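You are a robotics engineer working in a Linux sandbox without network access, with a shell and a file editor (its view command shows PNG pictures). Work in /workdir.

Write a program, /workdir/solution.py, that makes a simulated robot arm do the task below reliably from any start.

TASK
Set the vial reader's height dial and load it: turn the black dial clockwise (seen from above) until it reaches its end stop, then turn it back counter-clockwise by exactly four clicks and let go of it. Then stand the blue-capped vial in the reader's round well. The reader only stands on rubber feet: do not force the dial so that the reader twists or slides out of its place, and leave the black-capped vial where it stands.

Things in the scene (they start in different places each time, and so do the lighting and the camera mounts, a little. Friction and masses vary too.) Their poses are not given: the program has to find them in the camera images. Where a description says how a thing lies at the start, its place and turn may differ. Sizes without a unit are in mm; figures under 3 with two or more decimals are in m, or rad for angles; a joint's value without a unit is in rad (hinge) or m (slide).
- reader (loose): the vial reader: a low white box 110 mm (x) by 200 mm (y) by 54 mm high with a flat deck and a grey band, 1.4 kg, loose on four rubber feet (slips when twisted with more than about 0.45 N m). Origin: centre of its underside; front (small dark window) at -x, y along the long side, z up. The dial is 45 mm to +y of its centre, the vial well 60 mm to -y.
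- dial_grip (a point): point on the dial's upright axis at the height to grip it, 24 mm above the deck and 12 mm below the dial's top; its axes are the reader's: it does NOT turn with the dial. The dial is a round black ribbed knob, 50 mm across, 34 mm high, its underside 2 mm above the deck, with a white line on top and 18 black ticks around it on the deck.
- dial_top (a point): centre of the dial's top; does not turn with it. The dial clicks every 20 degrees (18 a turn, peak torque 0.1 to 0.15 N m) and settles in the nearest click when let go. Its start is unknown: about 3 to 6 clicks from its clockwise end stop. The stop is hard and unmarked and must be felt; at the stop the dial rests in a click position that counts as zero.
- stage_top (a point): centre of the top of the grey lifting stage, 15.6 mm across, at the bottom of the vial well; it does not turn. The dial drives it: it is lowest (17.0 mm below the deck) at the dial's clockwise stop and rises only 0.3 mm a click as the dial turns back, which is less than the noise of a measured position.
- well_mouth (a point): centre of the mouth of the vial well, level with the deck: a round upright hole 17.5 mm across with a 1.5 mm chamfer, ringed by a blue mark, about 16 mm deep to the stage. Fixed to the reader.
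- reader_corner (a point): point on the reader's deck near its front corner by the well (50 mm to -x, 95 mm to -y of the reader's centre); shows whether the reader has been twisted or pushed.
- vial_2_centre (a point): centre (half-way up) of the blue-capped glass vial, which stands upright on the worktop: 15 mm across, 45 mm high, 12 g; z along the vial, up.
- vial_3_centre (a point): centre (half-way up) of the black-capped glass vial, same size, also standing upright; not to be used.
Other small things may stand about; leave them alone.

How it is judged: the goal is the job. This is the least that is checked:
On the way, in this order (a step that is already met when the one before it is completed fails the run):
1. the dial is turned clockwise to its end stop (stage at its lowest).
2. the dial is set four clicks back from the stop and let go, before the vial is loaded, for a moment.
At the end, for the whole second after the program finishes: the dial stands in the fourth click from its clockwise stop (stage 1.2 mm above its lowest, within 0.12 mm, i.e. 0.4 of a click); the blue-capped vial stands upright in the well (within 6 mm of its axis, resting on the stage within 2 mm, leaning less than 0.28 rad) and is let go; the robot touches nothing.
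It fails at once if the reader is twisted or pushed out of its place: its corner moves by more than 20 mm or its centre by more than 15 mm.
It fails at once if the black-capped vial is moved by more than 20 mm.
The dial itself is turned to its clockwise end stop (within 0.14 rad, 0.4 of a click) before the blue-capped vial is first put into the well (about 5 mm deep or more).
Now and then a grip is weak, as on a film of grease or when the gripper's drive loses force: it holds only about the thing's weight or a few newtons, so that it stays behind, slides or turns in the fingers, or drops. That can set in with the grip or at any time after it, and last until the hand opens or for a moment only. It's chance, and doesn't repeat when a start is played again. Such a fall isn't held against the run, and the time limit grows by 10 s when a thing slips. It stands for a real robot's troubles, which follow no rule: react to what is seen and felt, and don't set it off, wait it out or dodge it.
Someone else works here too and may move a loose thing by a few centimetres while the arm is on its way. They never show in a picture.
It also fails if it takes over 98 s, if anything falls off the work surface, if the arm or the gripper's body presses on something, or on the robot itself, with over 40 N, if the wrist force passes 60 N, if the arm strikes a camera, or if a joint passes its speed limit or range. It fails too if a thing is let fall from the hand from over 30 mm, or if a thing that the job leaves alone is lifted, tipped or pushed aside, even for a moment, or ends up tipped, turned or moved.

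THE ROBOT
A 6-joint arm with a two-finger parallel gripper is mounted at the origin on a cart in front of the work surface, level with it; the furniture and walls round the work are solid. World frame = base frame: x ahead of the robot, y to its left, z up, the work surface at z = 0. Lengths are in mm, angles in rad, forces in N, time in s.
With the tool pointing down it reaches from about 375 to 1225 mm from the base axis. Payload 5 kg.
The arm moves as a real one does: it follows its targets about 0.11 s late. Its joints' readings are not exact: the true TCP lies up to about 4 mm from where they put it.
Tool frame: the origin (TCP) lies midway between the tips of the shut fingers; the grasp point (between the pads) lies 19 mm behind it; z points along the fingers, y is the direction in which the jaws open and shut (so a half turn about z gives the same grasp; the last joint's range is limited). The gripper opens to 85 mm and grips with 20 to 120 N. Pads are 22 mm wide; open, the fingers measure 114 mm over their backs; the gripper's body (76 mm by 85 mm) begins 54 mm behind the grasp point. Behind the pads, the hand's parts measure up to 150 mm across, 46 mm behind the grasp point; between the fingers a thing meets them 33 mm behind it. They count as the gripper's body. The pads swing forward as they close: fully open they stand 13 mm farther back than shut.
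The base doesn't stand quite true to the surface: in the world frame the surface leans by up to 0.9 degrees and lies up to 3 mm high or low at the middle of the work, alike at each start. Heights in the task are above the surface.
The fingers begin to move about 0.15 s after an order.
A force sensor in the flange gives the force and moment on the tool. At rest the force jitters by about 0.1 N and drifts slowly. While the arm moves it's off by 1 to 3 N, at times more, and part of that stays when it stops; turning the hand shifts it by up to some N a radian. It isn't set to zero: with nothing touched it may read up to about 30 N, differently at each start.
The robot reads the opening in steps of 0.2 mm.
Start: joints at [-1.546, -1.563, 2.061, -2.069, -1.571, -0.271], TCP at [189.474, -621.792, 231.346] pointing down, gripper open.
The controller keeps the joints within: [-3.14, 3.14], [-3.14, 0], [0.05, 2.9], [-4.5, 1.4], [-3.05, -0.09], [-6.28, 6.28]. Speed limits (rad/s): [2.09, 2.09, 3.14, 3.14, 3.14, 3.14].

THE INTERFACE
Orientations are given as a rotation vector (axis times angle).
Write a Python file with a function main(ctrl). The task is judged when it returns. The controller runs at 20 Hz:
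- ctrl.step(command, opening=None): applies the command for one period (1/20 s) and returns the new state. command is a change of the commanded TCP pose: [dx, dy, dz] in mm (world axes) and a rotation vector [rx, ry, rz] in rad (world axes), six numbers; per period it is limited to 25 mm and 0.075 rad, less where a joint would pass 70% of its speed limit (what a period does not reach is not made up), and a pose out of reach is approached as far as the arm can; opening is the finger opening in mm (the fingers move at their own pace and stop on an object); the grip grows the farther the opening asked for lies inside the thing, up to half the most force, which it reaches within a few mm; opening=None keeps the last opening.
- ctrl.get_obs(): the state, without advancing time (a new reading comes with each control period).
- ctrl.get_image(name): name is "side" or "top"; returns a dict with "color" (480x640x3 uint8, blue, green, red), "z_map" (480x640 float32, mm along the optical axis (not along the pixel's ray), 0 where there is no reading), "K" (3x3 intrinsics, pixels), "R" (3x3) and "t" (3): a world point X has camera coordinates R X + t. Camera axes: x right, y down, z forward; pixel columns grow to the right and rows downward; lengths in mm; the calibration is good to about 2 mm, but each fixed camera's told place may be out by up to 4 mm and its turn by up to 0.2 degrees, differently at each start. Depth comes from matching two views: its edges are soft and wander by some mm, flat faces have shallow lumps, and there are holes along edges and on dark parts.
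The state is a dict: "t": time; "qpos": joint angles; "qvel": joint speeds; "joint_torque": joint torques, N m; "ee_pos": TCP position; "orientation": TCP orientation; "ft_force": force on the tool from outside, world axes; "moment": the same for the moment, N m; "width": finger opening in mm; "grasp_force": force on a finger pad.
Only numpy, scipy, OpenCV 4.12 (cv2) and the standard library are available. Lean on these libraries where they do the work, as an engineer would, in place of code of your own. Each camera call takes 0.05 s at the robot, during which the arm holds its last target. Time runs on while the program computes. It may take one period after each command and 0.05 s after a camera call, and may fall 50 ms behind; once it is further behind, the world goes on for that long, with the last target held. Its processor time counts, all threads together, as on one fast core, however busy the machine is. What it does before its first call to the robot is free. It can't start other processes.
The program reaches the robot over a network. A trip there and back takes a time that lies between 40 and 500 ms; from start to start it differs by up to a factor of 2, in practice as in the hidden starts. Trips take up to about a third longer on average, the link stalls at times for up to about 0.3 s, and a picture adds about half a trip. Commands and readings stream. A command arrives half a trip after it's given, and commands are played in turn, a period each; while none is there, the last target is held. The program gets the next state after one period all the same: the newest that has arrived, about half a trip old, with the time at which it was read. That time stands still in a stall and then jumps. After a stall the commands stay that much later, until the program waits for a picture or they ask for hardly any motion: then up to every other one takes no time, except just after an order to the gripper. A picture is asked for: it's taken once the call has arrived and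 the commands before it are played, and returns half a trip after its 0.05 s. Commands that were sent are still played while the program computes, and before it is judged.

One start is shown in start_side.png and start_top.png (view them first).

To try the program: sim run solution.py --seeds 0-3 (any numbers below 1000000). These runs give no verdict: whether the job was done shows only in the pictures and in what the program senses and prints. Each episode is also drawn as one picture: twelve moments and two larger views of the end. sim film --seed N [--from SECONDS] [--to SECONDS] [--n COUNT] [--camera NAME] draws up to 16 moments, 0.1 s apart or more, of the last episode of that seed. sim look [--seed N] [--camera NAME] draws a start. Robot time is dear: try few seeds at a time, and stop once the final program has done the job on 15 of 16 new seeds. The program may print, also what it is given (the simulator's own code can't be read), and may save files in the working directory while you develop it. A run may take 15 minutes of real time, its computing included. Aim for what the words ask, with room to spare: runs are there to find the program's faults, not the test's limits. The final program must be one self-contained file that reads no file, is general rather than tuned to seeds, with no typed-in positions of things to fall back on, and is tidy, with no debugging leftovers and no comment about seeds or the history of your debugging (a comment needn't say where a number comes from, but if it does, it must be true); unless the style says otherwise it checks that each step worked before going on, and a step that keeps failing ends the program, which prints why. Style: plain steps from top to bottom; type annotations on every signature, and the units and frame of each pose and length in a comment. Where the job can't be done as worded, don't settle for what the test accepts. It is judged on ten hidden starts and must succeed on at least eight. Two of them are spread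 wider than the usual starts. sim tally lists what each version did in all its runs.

View /workdir/start_side.png

View /workdir/start_top.png

```bash
cd /workdir; ls -la; sim --help; sim run --help; sim look --help; sim film --help; python3 -c "import cv2,scipy,numpy;print(cv2.__version__,scipy.__version__,numpy.__version__)"; nproc
```

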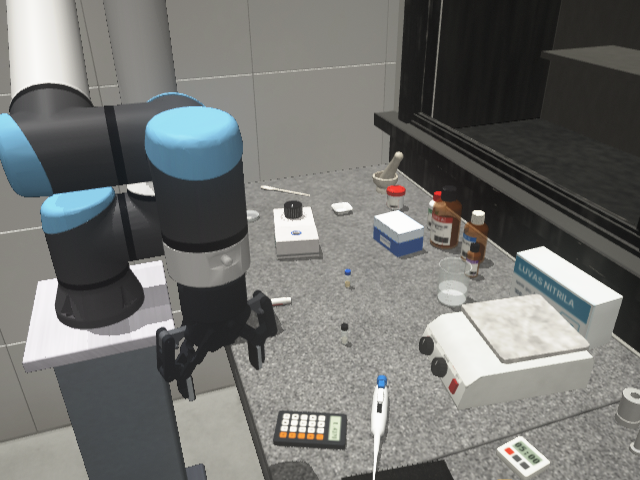

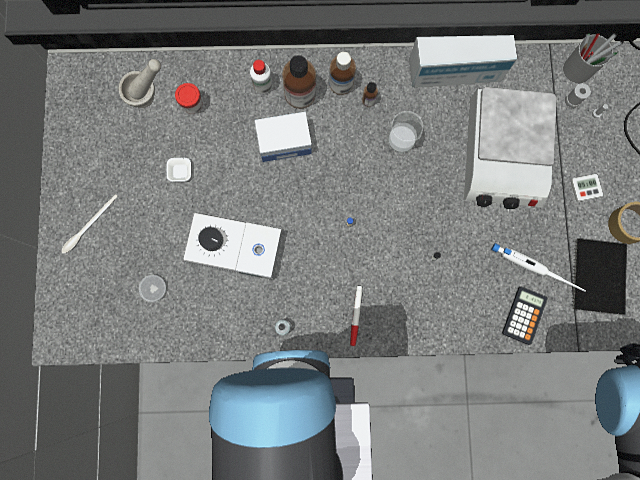

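```text
total 1004
drwxr-xr-x  3 agent agent   4096 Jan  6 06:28 .
drwxr-xr-x 23 root  root    4096 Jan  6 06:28 ..
drwxr-xr-x  2 agent agent   4096 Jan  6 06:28 pics
-rw-r--r--  1 agent agent 415114 Jan  1  1970 start_side.png
-rw-r--r--  1 agent agent 596865 Jan  1  1970 start_top.png
usage: sim [-h] {run,look,film,tally} ...

positional arguments:
  {run,look,film,tally}

options:
  -h, --help            show this help message and exit
usage: sim run [-h] [--seeds SEEDS] [--film] program

positional arguments:
  program

options:
  -h, --help     show this help message and exit
  --seeds SEEDS
  --film
usage: sim look [-h] [--seed SEED] [--camera CAMERA]

options:
  -h, --help       show this help message and exit
  --seed SEED
  --camera CAMERA
usage: sim film [-h] [--seed SEED] [--from START] [--to STOP] [--n N]
                [--camera CAMERA]

options:
  -h, --help       show this help message and exit
  --seed SEED
  --from START
  --to STOP
  --n N
  --camera CAMERA
4.12.0 1.16.1 2.3.5
4
```

```bash
cd /workdir; mkdir -p data; cat > grab.py <<'E'
import numpy as np, pickle, time, os
def main(ctrl):
    s=ctrl.get_obs(); print(s)
    out={'s':s}
    for n in ['top','side','top','side']:
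        out.setdefault(n,[]).append(ctrl.get_image(n))
        print(ctrl.get_obs()['t'])
    k=len(os.listdir('data'))
    pickle.dump(out,open(f'data/g{k}_{int(time.time()*1000)%100000}.pkl','wb'))
    for n in ['top','side']: print(out[n][0]['K'],out[n][0]['R'],-out[n][0]['R'].T@out[n][0]['t'])
E
sim run grab.py --seeds 0-3; ls data pics; for i in 4 5 6 7; do sim look --seed $i; done
```

```text
seed 0: ran (2.13 s)
  peaks (forces smoothed over 0.04 s; joint_speed as a share of its limit): {'wrist_N': 0.05, 'joint_speed': 0.0}
  printed:
    {'t': 0.0, 'qpos': array([-1.54600193, -1.56330089,  2.06120373, -2.06879935, -1.57079936,
           -0.27100532]), 'qvel': array([ 0.00185867, -0.00111148, -0.00398487, -0.001474  , -0.00368892,
           -0.00012186]), 'joint_torque': array([-3.47532986e-01, -4.19391911e+01, -4.14298842e+01, -4.13679784e+00,
           -1.35466811e-02,  9.11424195e-03]), 'ee_pos': array([ 189.47268944, -621.79008585,  231.34430772]), 'orientation': array([ 2.52447881e+00, -1.86978690e+00,  9.29996239e-05]), 'ft_force': array([  6.55478923,  12.33183172, -20.63881891]), 'moment': array([ 0.41455656, -0.02323753,  0.11838328]), 'grasp_force': 0.0, 'width': 85.47}
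    0.15
    0.3833
    0.575
    0.7917
    [[605.71550419   0.         318.37646363]
     [  0.         605.71550419 248.80072721]
     [  0.           0.           1.        ]] [[ 4.01465319e-03 -9.99991936e-01 -9.92560679e-05]
     [-9.83825597e-01 -3.93197492e-03 -1.79085831e-01]
     [ 1.79083997e-01  8.16618164e-04 -9.83833449e-01]] [ 274.66457325  -27.86648607 1372.03332678]
    [[550.65911525   0.         320.44869298]
     [  0.         550.65911525 243.972201  ]
     [  0.           0.           1.        ]] [[ 0.94098526 -0.33816568 -0.01380953]
     [-0.17092381 -0.43960657 -0.88177725]
     [ 0.29211604  0.83209977 -0.47146387]] [  111.24008406 -1142.58369912   698.40768133]
seed 1: ran (2.02 s, 0.07 s of it while the program computed)
  peaks (forces smoothed over 0.04 s; joint_speed as a share of its limit): {'wrist_N': 0.05, 'joint_speed': 0.0}
  printed:
    {'t': 0.0, 'qpos': array([-1.54599951, -1.56329867,  2.06120036, -2.06880175, -1.57079868,
           -0.27099892]), 'qvel': array([-7.34860259e-04,  7.16781140e-04, -3.43171067e-03, -6.91813925e-05,
            3.52806728e-03,  3.15058196e-03]), 'joint_torque': array([-3.42611545e-01, -4.19689511e+01, -4.14186517e+01, -4.13342750e+00,
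            1.15318891e-02,  2.11704275e-02]), 'ee_pos': array([ 189.47445824, -621.7923289 ,  231.34530532]), 'orientation': array([ 2.52447317e+00, -1.86979050e+00,  9.72881966e-05]), 'ft_force': array([  1.76279407, -11.94628676,  -5.32712473]), 'moment': array([ 0.03275695, -0.00448166,  0.02973497]), 'grasp_force': 0.0, 'width': 85.47}
    0.1917
    0.3583
    0.525
    0.6917
    [[605.71550419   0.         318.37646363]
     [  0.         605.71550419 248.80072721]
     [  0.           0.           1.        ]] [[-0.01921234 -0.99981236  0.00247527]
     [-0.98777662  0.01859791 -0.15476259]
     [ 0.15468752 -0.00541837 -0.98794859]] [ 276.93417511  -39.30464295 1369.12379778]
    [[550.65911525   0.         320.44869298]
     [  0.         550.65911525 243.972201  ]
     [  0.           0.           1.        ]] [[ 0.9463687  -0.32307234 -0.00324706]
     [-0.16434441 -0.47270911 -0.86575806]
     [ 0.27816757  0.81985996 -0.50045224]] [  128.60935823 -1137.44295435   721.50221762]
seed 2: ran (2.05 s, 0.07 s of it while the program computed)
  peaks (forces smoothed over 0.04 s; joint_speed as a share of its limit): {'wrist_N': 0.05, 'joint_speed': 0.0}
  printed:
    {'t': 0.0, 'qpos': array([-1.54599625, -1.56329859,  2.06120191, -2.06879957, -1.57080131,
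           -0.27099698]), 'qvel': array([-0.00120256, -0.00162482,  0.00215592,  0.00144008,  0.0017108 ,
           -0.00287959]), 'joint_torque': array([-3.47451457e-01, -4.19889560e+01, -4.14307711e+01, -4.13725027e+00,
           -1.14873941e-02, -1.63114865e-02]), 'ee_pos': array([ 189.47568226, -621.79022807,  231.34402466]), 'orientation': array([ 2.52447552e+00, -1.86978967e+00,  9.03400961e-05]), 'ft_force': array([ -0.49246701,  -4.39607182, -17.76223846]), 'moment': array([ 0.0896435 , -0.27016945,  0.06521312]), 'grasp_force': 0.0, 'width': 85.47}
    0.1917
    0.3583
    0.5333
    0.7083
    [[605.71550419   0.         318.37646363]
     [  0.         605.71550419 248.80072721]
     [  0.           0.           1.        ]] [[-0.0286984  -0.99953873 -0.00993588]
     [-0.98438177  0.02998764 -0.17347413]
     [ 0.17369207  0.00480227 -0.9847883 ]] [ 261.27137807  -45.94054983 1395.63510122]
    [[550.65911525   0.         320.44869298]
     [  0.         550.65911525 243.972201  ]
     [  0.           0.           1.        ]] [[ 0.94565016 -0.32500529 -0.01083175]
     [-0.16095646 -0.43886367 -0.88402019]
     [ 0.28255758  0.83771728 -0.46732321]] [  133.17103655 -1143.71428321   716.25055912]
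seed 3: ran (2.03 s, 0.05 s of it while the program computed)
  peaks (forces smoothed over 0.04 s; joint_speed as a share of its limit): {'wrist_N': 0.05, 'joint_speed': 0.0}
  printed:
    {'t': 0.0, 'qpos': array([-1.5459986 , -1.56329902,  2.0611995 , -2.06879985, -1.57079543,
           -0.2710002 ]), 'qvel': array([-0.0018202 ,  0.00192953,  0.00018138,  0.00218665, -0.00130263,
           -0.00199885]), 'joint_torque': array([-3.66446219e-01, -4.20225663e+01, -4.14358839e+01, -4.11178898e+00,
           -7.77978658e-04, -3.21823863e-03]), 'ee_pos': array([ 189.47596507, -621.79204648,  231.3458318 ]), 'orientation': array([ 2.52447726e+00, -1.86978926e+00,  1.00649059e-04]), 'ft_force': array([5.8784561 , 0.11359919, 0.81702562]), 'moment': array([-0.00975701, -0.07517234,  0.05168173]), 'grasp_force': 0.0, 'width': 85.47}
    0.175
    0.3417
    0.525
    0.7
    [[605.71550419   0.         318.37646363]
     [  0.         605.71550419 248.80072721]
     [  0.           0.           1.        ]] [[-0.01239303 -0.9998876  -0.00843839]
     [-0.98673443  0.01359526 -0.16177245]
     [ 0.16186899  0.0063216  -0.98679201]] [ 276.7858771   -46.4794202  1391.07835676]
    [[550.65911525   0.         320.44869298]
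     [  0.         550.65911525 243.972201  ]
     [  0.           0.           1.        ]] [[ 0.94751572 -0.31816765  0.03135763]
     [-0.12692666 -0.46437722 -0.87649497]
     [ 0.29343412  0.82651264 -0.48038867]] [  110.80289365 -1147.05452874   712.43643226]
4 run
data:
g0_50791.pkl
g1_50900.pkl
g2_51562.pkl
g3_51629.pkl

pics:
picture: /workdir/pics/look_1.png
picture: /workdir/pics/look_2.png
picture: /workdir/pics/look_3.png
picture: /workdir/pics/look_4.png
```

```bash
cd /workdir; cat > v.py <<'E'
import pickle,glob,cv2,numpy as np
fs=sorted(glob.glob('data/g*.pkl'))
rows=[]
for f in fs:
    d=pickle.load(open(f,'rb'))
    rows.append(np.hstack([d['top'][0]['color'],d['side'][0]['color']]))
cv2.imwrite('pics/a.png',np.vstack(rows))
d=pickle.load(open(fs[0],'rb'))
def hm(im):
    K,R,t=im['K'],im['R'],im['t'];z=im['z_map']
    v,u=np.mgrid[:480,:640]
    P=np.stack([(u-K[0,2])/K[0,0]*z,(v-K[1,2])/K[1,1]*z,z],-1)
    W=(P-t)@R
    h=cv2.applyColorMap(np.clip((W[...,2]+10)*2.3,0,255).astype(np.uint8),cv2.COLORMAP_JET);h[z==0]=0
    return h
a=np.vstack([d['top'][0]['color'][150:340,150:470],hm(d['top'][0])[150:340,150:470]])
b=np.vstack([d['side'][0]['color'][180:370,230:430],hm(d['side'][0])[180:370,230:430]])
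cv2.imwrite('pics/b.png',cv2.resize(np.hstack([a,b]),None,fx=3.5,fy=3.5,interpolation=cv2.INTER_NEAREST))
E
python3 v.py
```

View /workdir/pics/a.png

View /workdir/pics/b.png

View /workdir/pics/look_1.png

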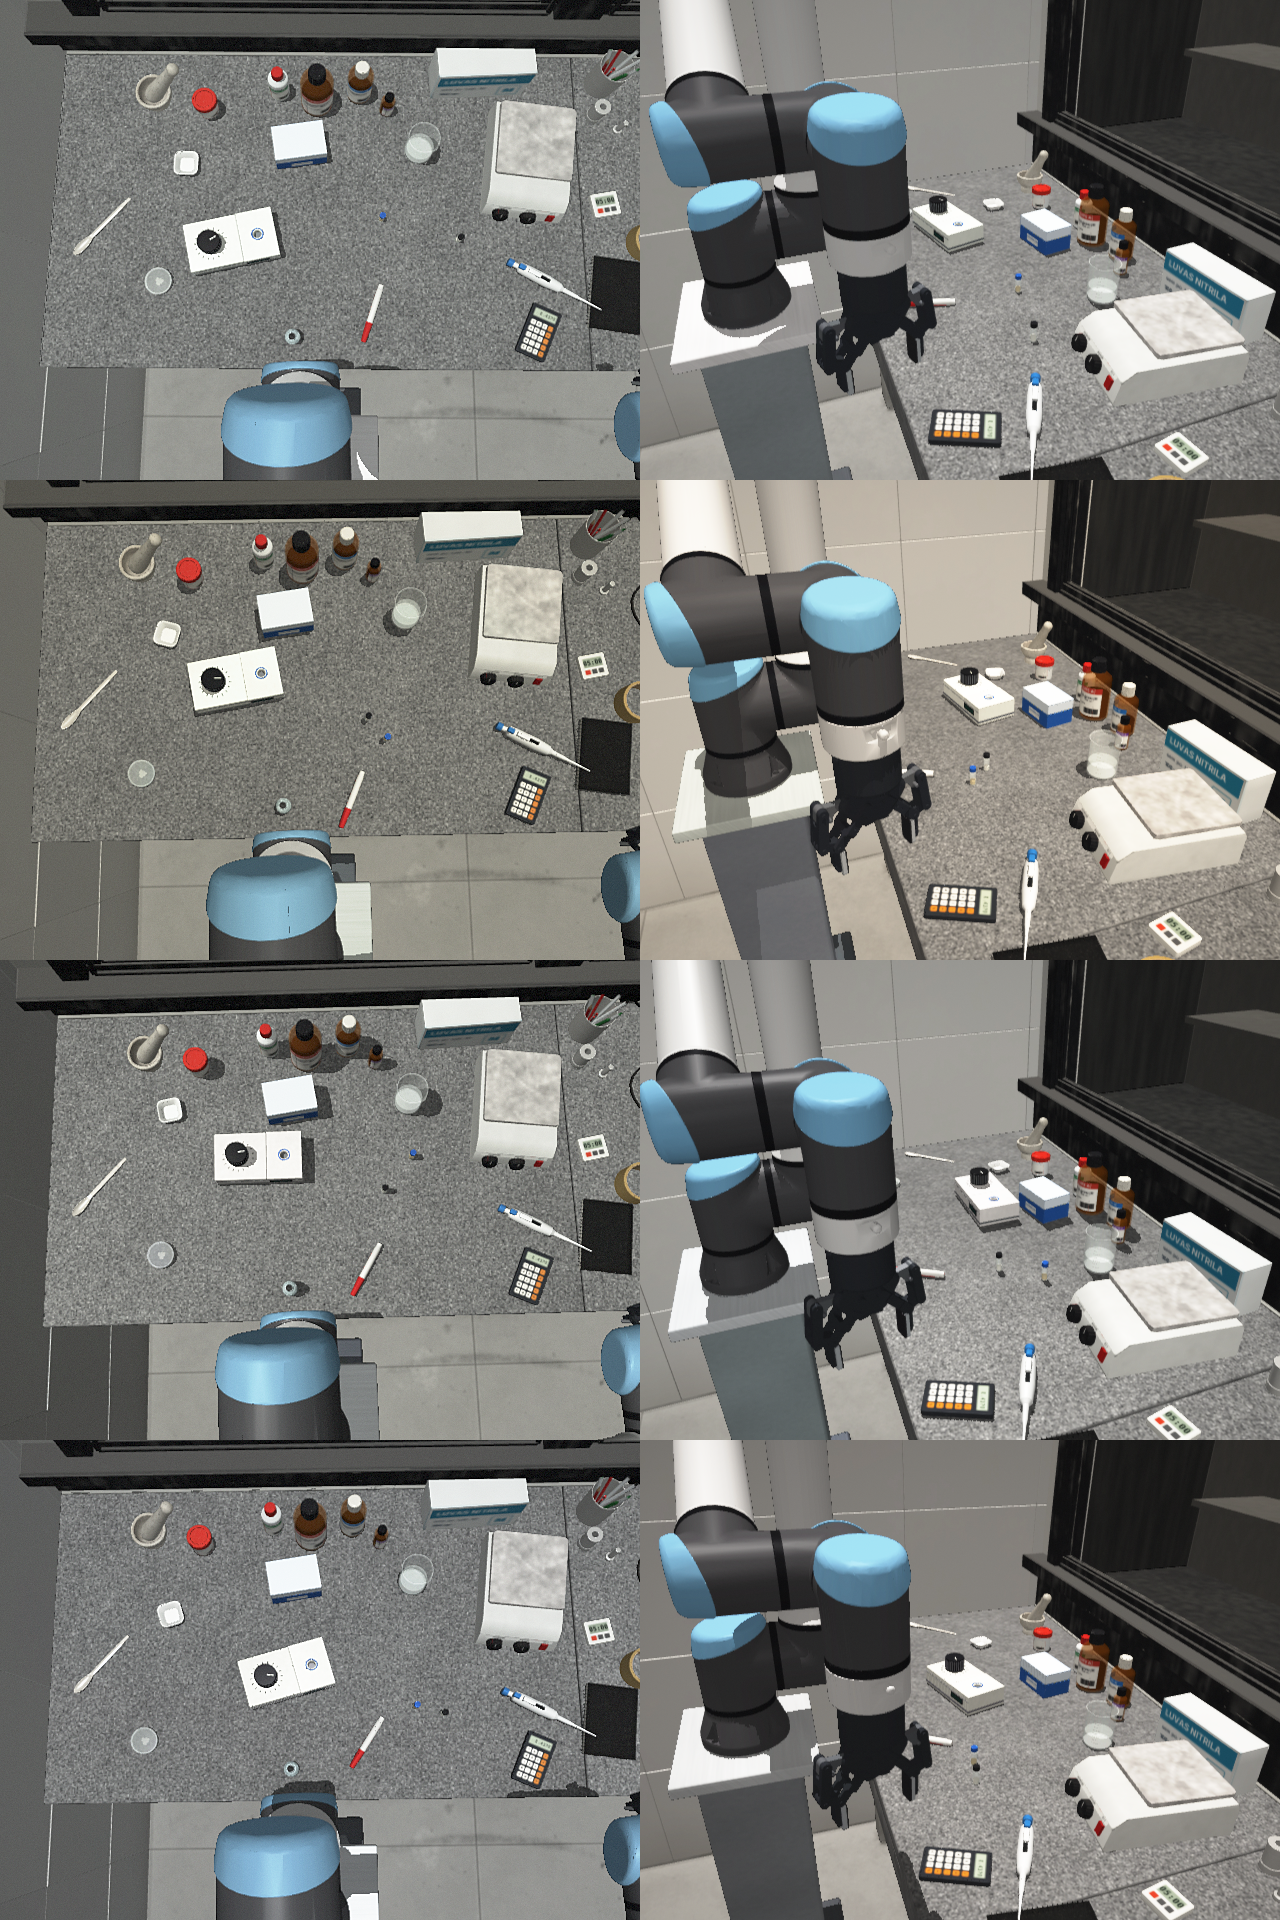

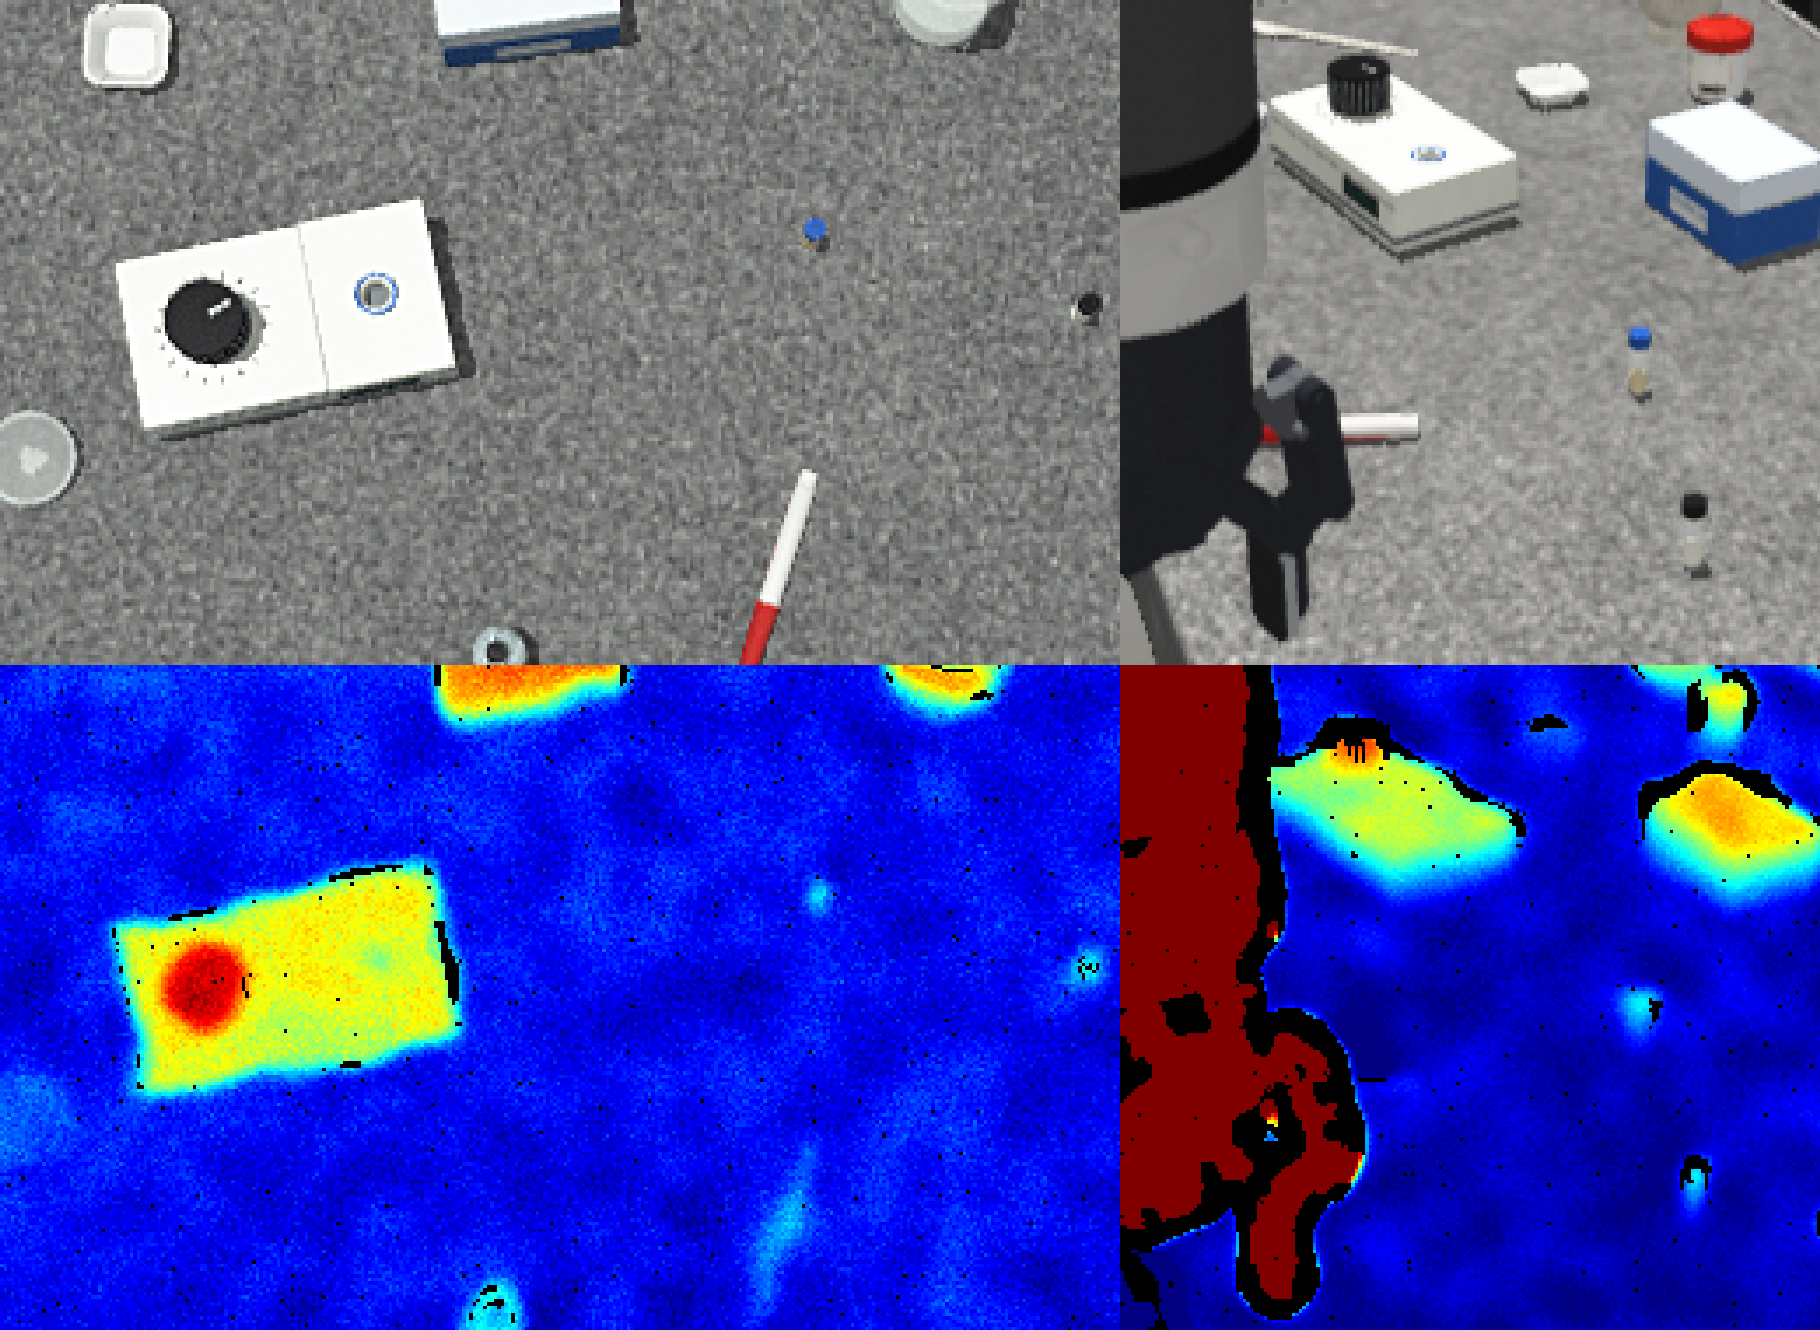

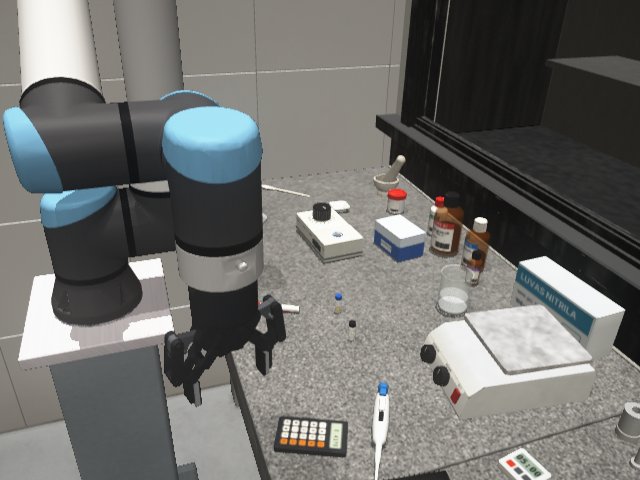

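```bash
cd /workdir; sed -i '/print/d' grab.py; sed -i 's/s=ctrl.get_obs(); print(s)//' grab.py; cat > grab.py <<'E'
import numpy as np, pickle, time, os
def main(ctrl):
    out={'s':ctrl.get_obs()}
    for n in ['top','side']:
        out.setdefault(n,[]).append(ctrl.get_image(n))
    print(ctrl.get_obs()['t'])
    pickle.dump(out,open(f'data/h_{int(abs(out["s"]["ft_force"][0])*1e4)}.pkl','wb'))
E
sim run grab.py --seeds 4-15 | grep -v -e peaks -e printed; cat > v.py <<'E'
import pickle,glob,cv2,numpy as np
fs=sorted(glob.glob('data/[gh]*.pkl'))
ims=[pickle.load(open(f,'rb'))['top'][0]['color'][90:370,120:560] for f in fs]
cv2.imwrite('pics/a.png',np.vstack([np.hstack(ims[i:i+4]) for i in range(0,16,4)]))
E
python3 v.py
```

View /workdir/pics/a.png

```text
seed 4: ran (1.67 s, 0.06 s of it while the program computed)
    0.3417
seed 5: ran (1.62 s)
    0.2833
seed 6: ran (1.66 s)
    0.3167
seed 7: ran (1.65 s)
    0.3167
seed 8: ran (1.62 s)
    0.2917
seed 9: ran (1.63 s)
    0.2833
seed 10: ran (1.69 s)
    0.3417
seed 11: ran (1.72 s)
    0.375
seed 12: ran (1.67 s)
    0.3333
seed 13: ran (1.75 s)
    0.3833
seed 14: ran (1.68 s)
    0.3333
seed 15: ran (1.67 s)
    0.3333
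12 run
```

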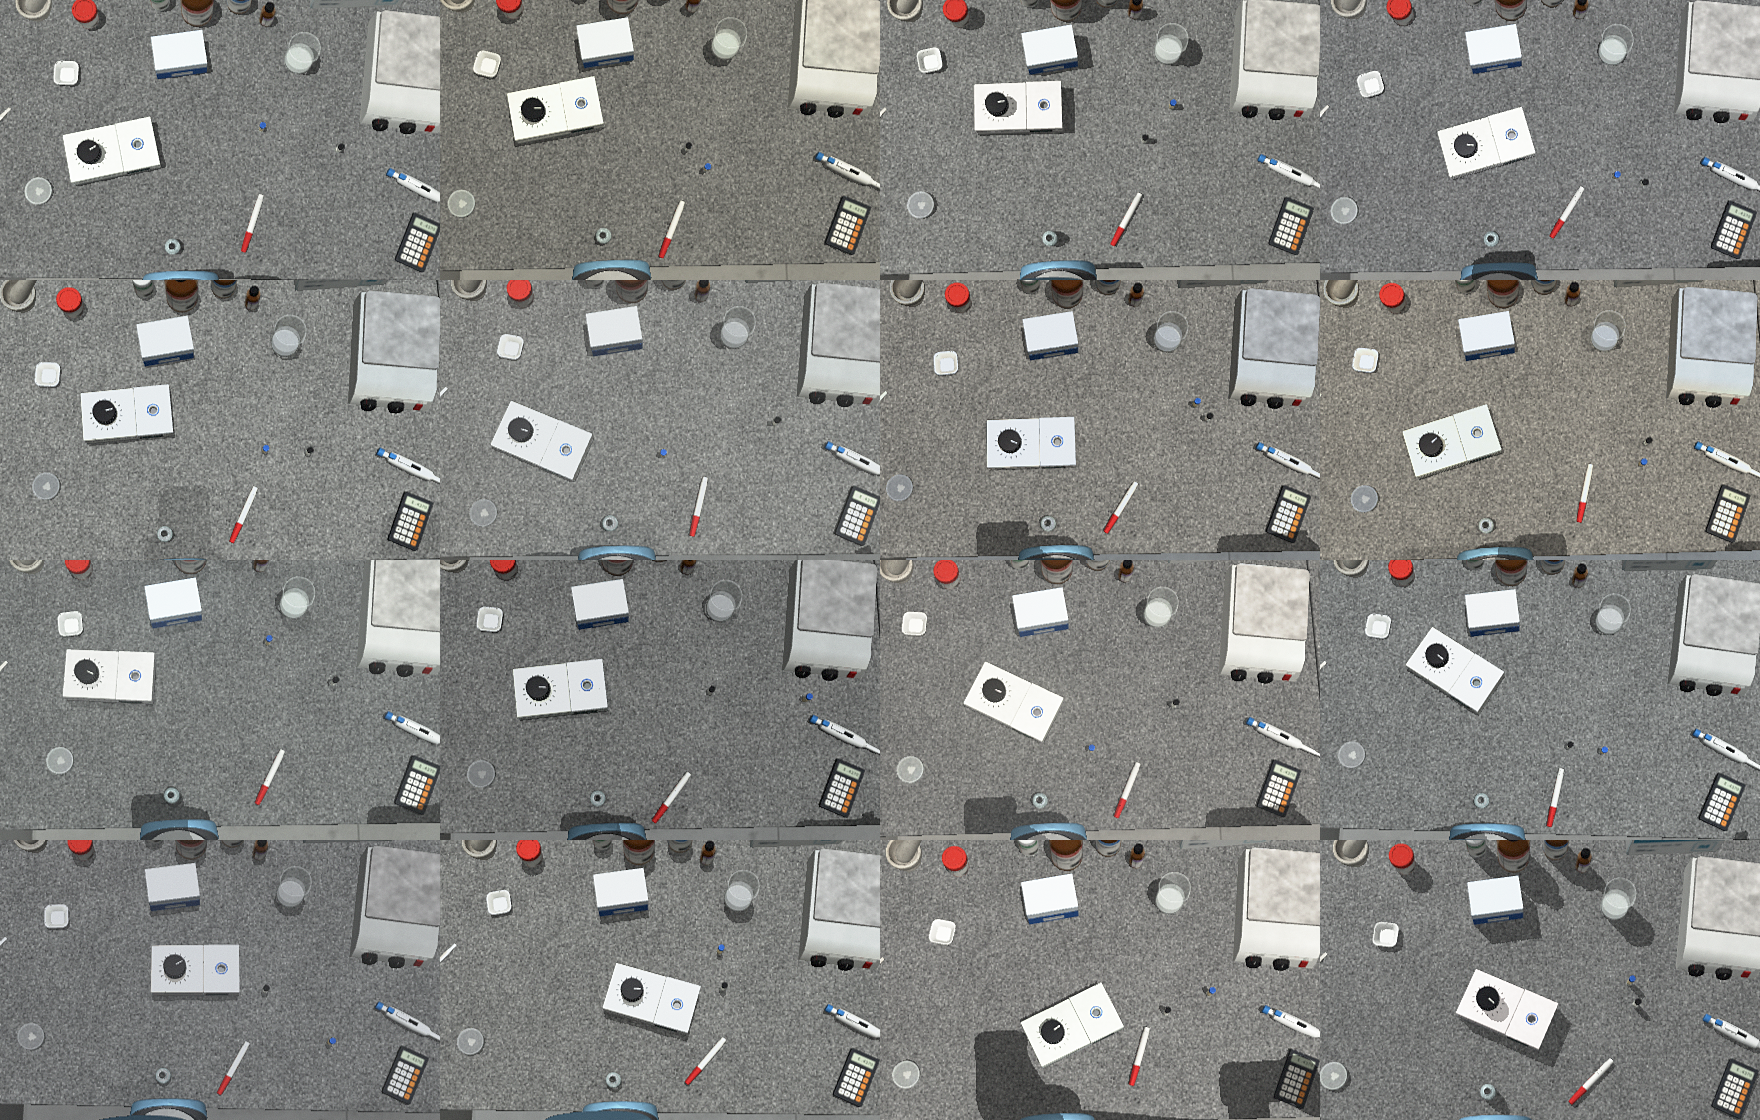

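```bash
cd /workdir; cat > per.py <<'E'
import cv2, numpy as np
from scipy.optimize import least_squares
DECK=54.;DIAL_TOP=90.
def cloud(im):
    v,u=np.mgrid[:480,:640]; K=im['K']; z=im['z_map']
    P=np.stack([(u-K[0,2])/K[0,0]*z,(v-K[1,2])/K[1,1]*z,z],-1)
    W=(P-im['t'])@im['R']; W[z==0]=np.nan
    return W
def fit_table(im):
    p=cloud(im)[::5,::5].reshape(-1,3)
    p=p[(np.abs(p[:,2])<25)&(np.abs(p[:,1])<500)]
    A=np.c_[p[:,:2],np.ones(len(p))]
    keep=np.ones(len(p),bool)
    for tol in (10,6,4,4):
        c=np.linalg.lstsq(A[keep],p[keep,2],rcond=None)[0]
        keep=np.abs(A@c-p[:,2])<tol
    return c
def homog(im,table,h):
    M=np.array([[1,0,0],[0,1,0],[table[0],table[1],table[2]+h]])
    H=im['R']@M; H[:,2]+=im['t']
    return im['K']@H
def lift(im,table,uv,h):
    p=np.linalg.solve(homog(im,table,h),[uv[0],uv[1],1]); return p[:2]/p[2]
def patch(im,table,xy,h,half,res=0.5):
    n=int(round(2*half/res))+1
    S=np.array([[res,0,xy[0]-half],[0,res,xy[1]-half],[0,0,1]])
    out=cv2.warpPerspective(im['color'],homog(im,table,h)@S,(n,n),flags=cv2.INTER_LINEAR|cv2.WARP_INVERSE_MAP).astype(np.float32)
    y,x=np.mgrid[:n,:n]*res-half
    return out,x,y
def blue(c):
    c=c.astype(np.float32); return (c[...,0]-c[...,2])/(c[...,0]+c[...,2]+30)
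def polar(im,table,xy,h,r,a):
    X=np.stack([xy[0]+r[:,None]*np.cos(a),xy[1]+r[:,None]*np.sin(a),np.ones((len(r),len(a)))],-1)@homog(im,table,h).T
    return cv2.remap(im['color'].astype(np.float32),(X[...,0]/X[...,2]).astype(np.float32),(X[...,1]/X[...,2]).astype(np.float32),cv2.INTER_LINEAR)
E
cat > v.py <<'E'
import pickle,glob
from per import *
fs=sorted(glob.glob('data/[gh]*.pkl'))
T=[]
for f in fs:
    d=pickle.load(open(f,'rb')); im=d['top'][0]; sd=d['side'][0]
    tb=fit_table(im); ts=fit_table(sd)
    print(np.round(tb[:2]*57.3,2),round(tb@[550,0,1],1),np.round(ts[:2]*57.3,2),round(ts@[550,0,1],1))
    W=cloud(im);h=W[...,2]-(W[...,0]*tb[0]+W[...,1]*tb[1]+tb[2])
    b=blue(im['color'])
    n,lab,st,cen=cv2.connectedComponentsWithStats((b>0.2).astype(np.uint8))
    for i in range(1,n):
        if 10<st[i,4]<120:
            xy=lift(im,tb,cen[i],44)
            if 330<xy[0]<800 and abs(xy[1])<500: print('    ',st[i,2:],xy.round(),np.nanmax(h[lab==i]).round(),b[lab==i].max().round(2))
    g=im['color'].max(2)
    n,lab,st,cen=cv2.connectedComponentsWithStats(((h>75)&(h<100)&(g<90)).astype(np.uint8))
    for i in range(1,n):
        xy=lift(im,tb,cen[i],73)
        if 250<st[i,4]<700 and xy[0]<780 and xy[1]>-200:
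            print('  dial',st[i,2:],xy.round())
            T.append(np.vstack([patch(x,tb,xy+[0,-45],54,100,1)[0] for x in (im,sd)]))
cv2.imwrite('pics/a.png',np.vstack([np.hstack(T[:8]),np.hstack(T[8:16])]))
E
python3 v.py
```

View /workdir/pics/a.png

```text
[0.5  0.15] 3.6 [0.25 0.35] -2.6
     [ 6  7 36] [ 594. -170.] 27.0 0.58
     [ 8 11 17] [547. 119.] 55.0 0.58
     [ 9  9 52] [ 487. -452.] 16.0 0.51
     [ 8  7 36] [ 479. -478.] 25.0 0.68
  dial [ 22  24 363] [526. 214.]
[0.42 0.3 ] 8.1 [0.5  0.12] -7.1
     [ 8 11 16] [609.  87.] 55.0 0.46
     [ 9  9 48] [ 482. -446.] 20.0 0.48
     [ 8  7 34] [ 473. -471.] 33.0 0.53
     [ 6  7 34] [ 464. -199.] 31.0 0.53
  dial [ 22  23 339] [591. 181.]
[0.57 0.23] 3.0 [0.65 0.46] 2.1
     [ 7  7 35] [ 625. -260.] 38.0 0.57
     [ 7 10 14] [626.  46.] 56.0 0.44
     [ 8  9 47] [ 488. -452.] 18.0 0.52
     [ 7  6 33] [ 480. -478.] 28.0 0.64
  dial [ 22  22 296] [628. 143.]
[0.3  0.01] 0.1 [ 0.53 -0.01] -10.3
     [ 9  9 52] [ 487. -457.] 19.0 0.5
     [ 8  7 34] [ 478. -483.] 34.0 0.58
     [ 7  7 37] [ 460. -259.] 34.0 0.58
  dial [ 22  21 296] [528.  82.]
[0.32 0.18] -2.9 [0.33 0.38] -0.7
     [12 12 36] [592.  51.] 55.0 0.49
     [ 6  7 33] [ 498. -198.] 33.0 0.57
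     [ 8  9 50] [ 481. -452.] 20.0 0.54
     [ 8  6 36] [ 471. -478.] 32.0 0.69
  dial [ 23  23 330] [584. 156.]
[0.36 0.21] -5.4 [0.51 0.24] -3.2
     [ 8  8 46] [ 486. -453.] 18.0 0.47
     [12 12 31] [480. 130.] 61.0 0.46
     [ 8  7 36] [ 477. -478.] 27.0 0.51
     [ 7  7 34] [475. -87.] 23.0 0.51
  dial [ 24  22 353] [525. 228.]
[0.38 0.18] 2.4 [0.53 0.28] 1.5
     [ 7  6 34] [ 592. -317.] 28.0 0.61
     [12 12 32] [505.   7.] 62.0 0.43
     [ 8  9 46] [ 483. -452.] 26.0 0.52
     [ 7  7 34] [ 475. -477.] 32.0 0.59
  dial [ 23  24 356] [502. 114.]
[0.42 0.2 ] 3.6 [ 0.44 -0.09] -3.9
     [12 11 26] [526.  45.] 63.0 0.44
     [ 9  8 47] [ 484. -453.] 20.0 0.49
     [ 8  7 36] [ 475. -479.] 29.0 0.66
     [ 6  7 33] [ 451. -328.] 35.0 0.72
  dial [ 24  24 402] [497. 145.]
[0.54 0.11] 1.2 [0.38 0.2 ] 3.7
     [ 7  7 34] [ 671. -196.] 29.0 0.5
     [ 7 10 14] [596. 117.] 60.0 0.42
     [ 9 11 16] [586. 102.] 55.0 0.4
     [ 8  8 49] [ 488. -454.] 17.0 0.47
     [ 8  7 37] [ 478. -479.] 30.0 0.51
  dial [ 23  21 295] [599. 212.]
[0.68 0.15] 4.0 [0.57 0.17] -2.1
     [12 12 39] [571.  51.] 56.0 0.54
     [ 7  7 38] [ 540. -444.] 33.0 0.68
     [ 8  9 49] [ 488. -451.] 13.0 0.53
     [ 8  6 37] [ 479. -477.] 30.0 0.61
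  dial [ 23  23 359] [561. 158.]
[0.41 0.32] -11.0 [0.37 0.31] 0.7
     [ 8  9 47] [ 488. -454.] 21.0 0.51
     [ 8  6 33] [ 479. -481.] 31.0 0.57
     [ 6  6 31] [437. -89.] 27.0 0.49
  dial [ 18  21 268] [574. 131.]
[0.6  0.28] -3.7 [0.37 0.27] -3.4
     [ 8 11 16] [588.  61.] 56.0 0.49
     [ 8  9 48] [ 485. -452.] 27.0 0.52
     [ 8  7 34] [ 477. -478.] 34.0 0.66
     [ 7  7 34] [ 442. -243.] 29.0 0.59
  dial [ 21  23 305] [647. 147.]
[0.52 0.11] 4.7 [0.72 0.22] 1.7
     [ 5  5 13] [721. -39.] 24.0 0.24
     [16  6 36] [707.  52.] 30.0 0.26
     [ 6 11 15] [569. -89.] 54.0 0.36
     [ 9 11 18] [ 563. -105.] 56.0 0.34
     [ 9  8 46] [ 488. -455.] 18.0 0.46
     [ 8  7 35] [ 479. -481.] 29.0 0.51
     [ 7  6 34] [ 406. -349.] 28.0 0.51
  dial [ 21  18 279] [561.  10.]
[0.43 0.1 ] 1.1 [0.45 0.39] 3.2
     [ 7  7 34] [ 630. -212.] 38.0 0.64
     [ 8 11 17] [ 494. -118.] 62.0 0.43
     [ 8  9 49] [ 490. -452.] 18.0 0.53
     [ 7  7 34] [ 481. -477.] 27.0 0.64
[0.47 0.04] -0.5 [0.49 0.13] 1.6
     [ 7  7 37] [ 532. -334.] 35.0 0.57
     [ 8  9 49] [ 485. -449.] 22.0 0.52
     [ 9  9 15] [483. -66.] 59.0 0.41
     [ 8  7 36] [ 476. -475.] 32.0 0.63
  dial [ 22  23 336] [446.  21.]
[0.25 0.08] -7.2 [0.45 0.34] 5.9
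     [ 7  7 37] [ 570. -292.] 29.0 0.7
     [ 8  9 49] [ 481. -456.] 18.0 0.53
     [ 8  7 38] [ 472. -482.] 27.0 0.63
  dial [ 23  23 358] [519.  32.]
Traceback (most recent call last):
  File "/workdir/v.py", line 23, in <module>
    cv2.imwrite('pics/a.png',np.vstack([np.hstack(T[:8]),np.hstack(T[8:16])]))
                             ~~~~~~~~~^^^^^^^^^^^^^^^^^^^^^^^^^^^^^^^^^^^^^^^
ValueError: all the input array dimensions except for the concatenation axis must match exactly, but along dimension 1, the array at index 0 has size 1608 and the array at index 1 has size 1407
```

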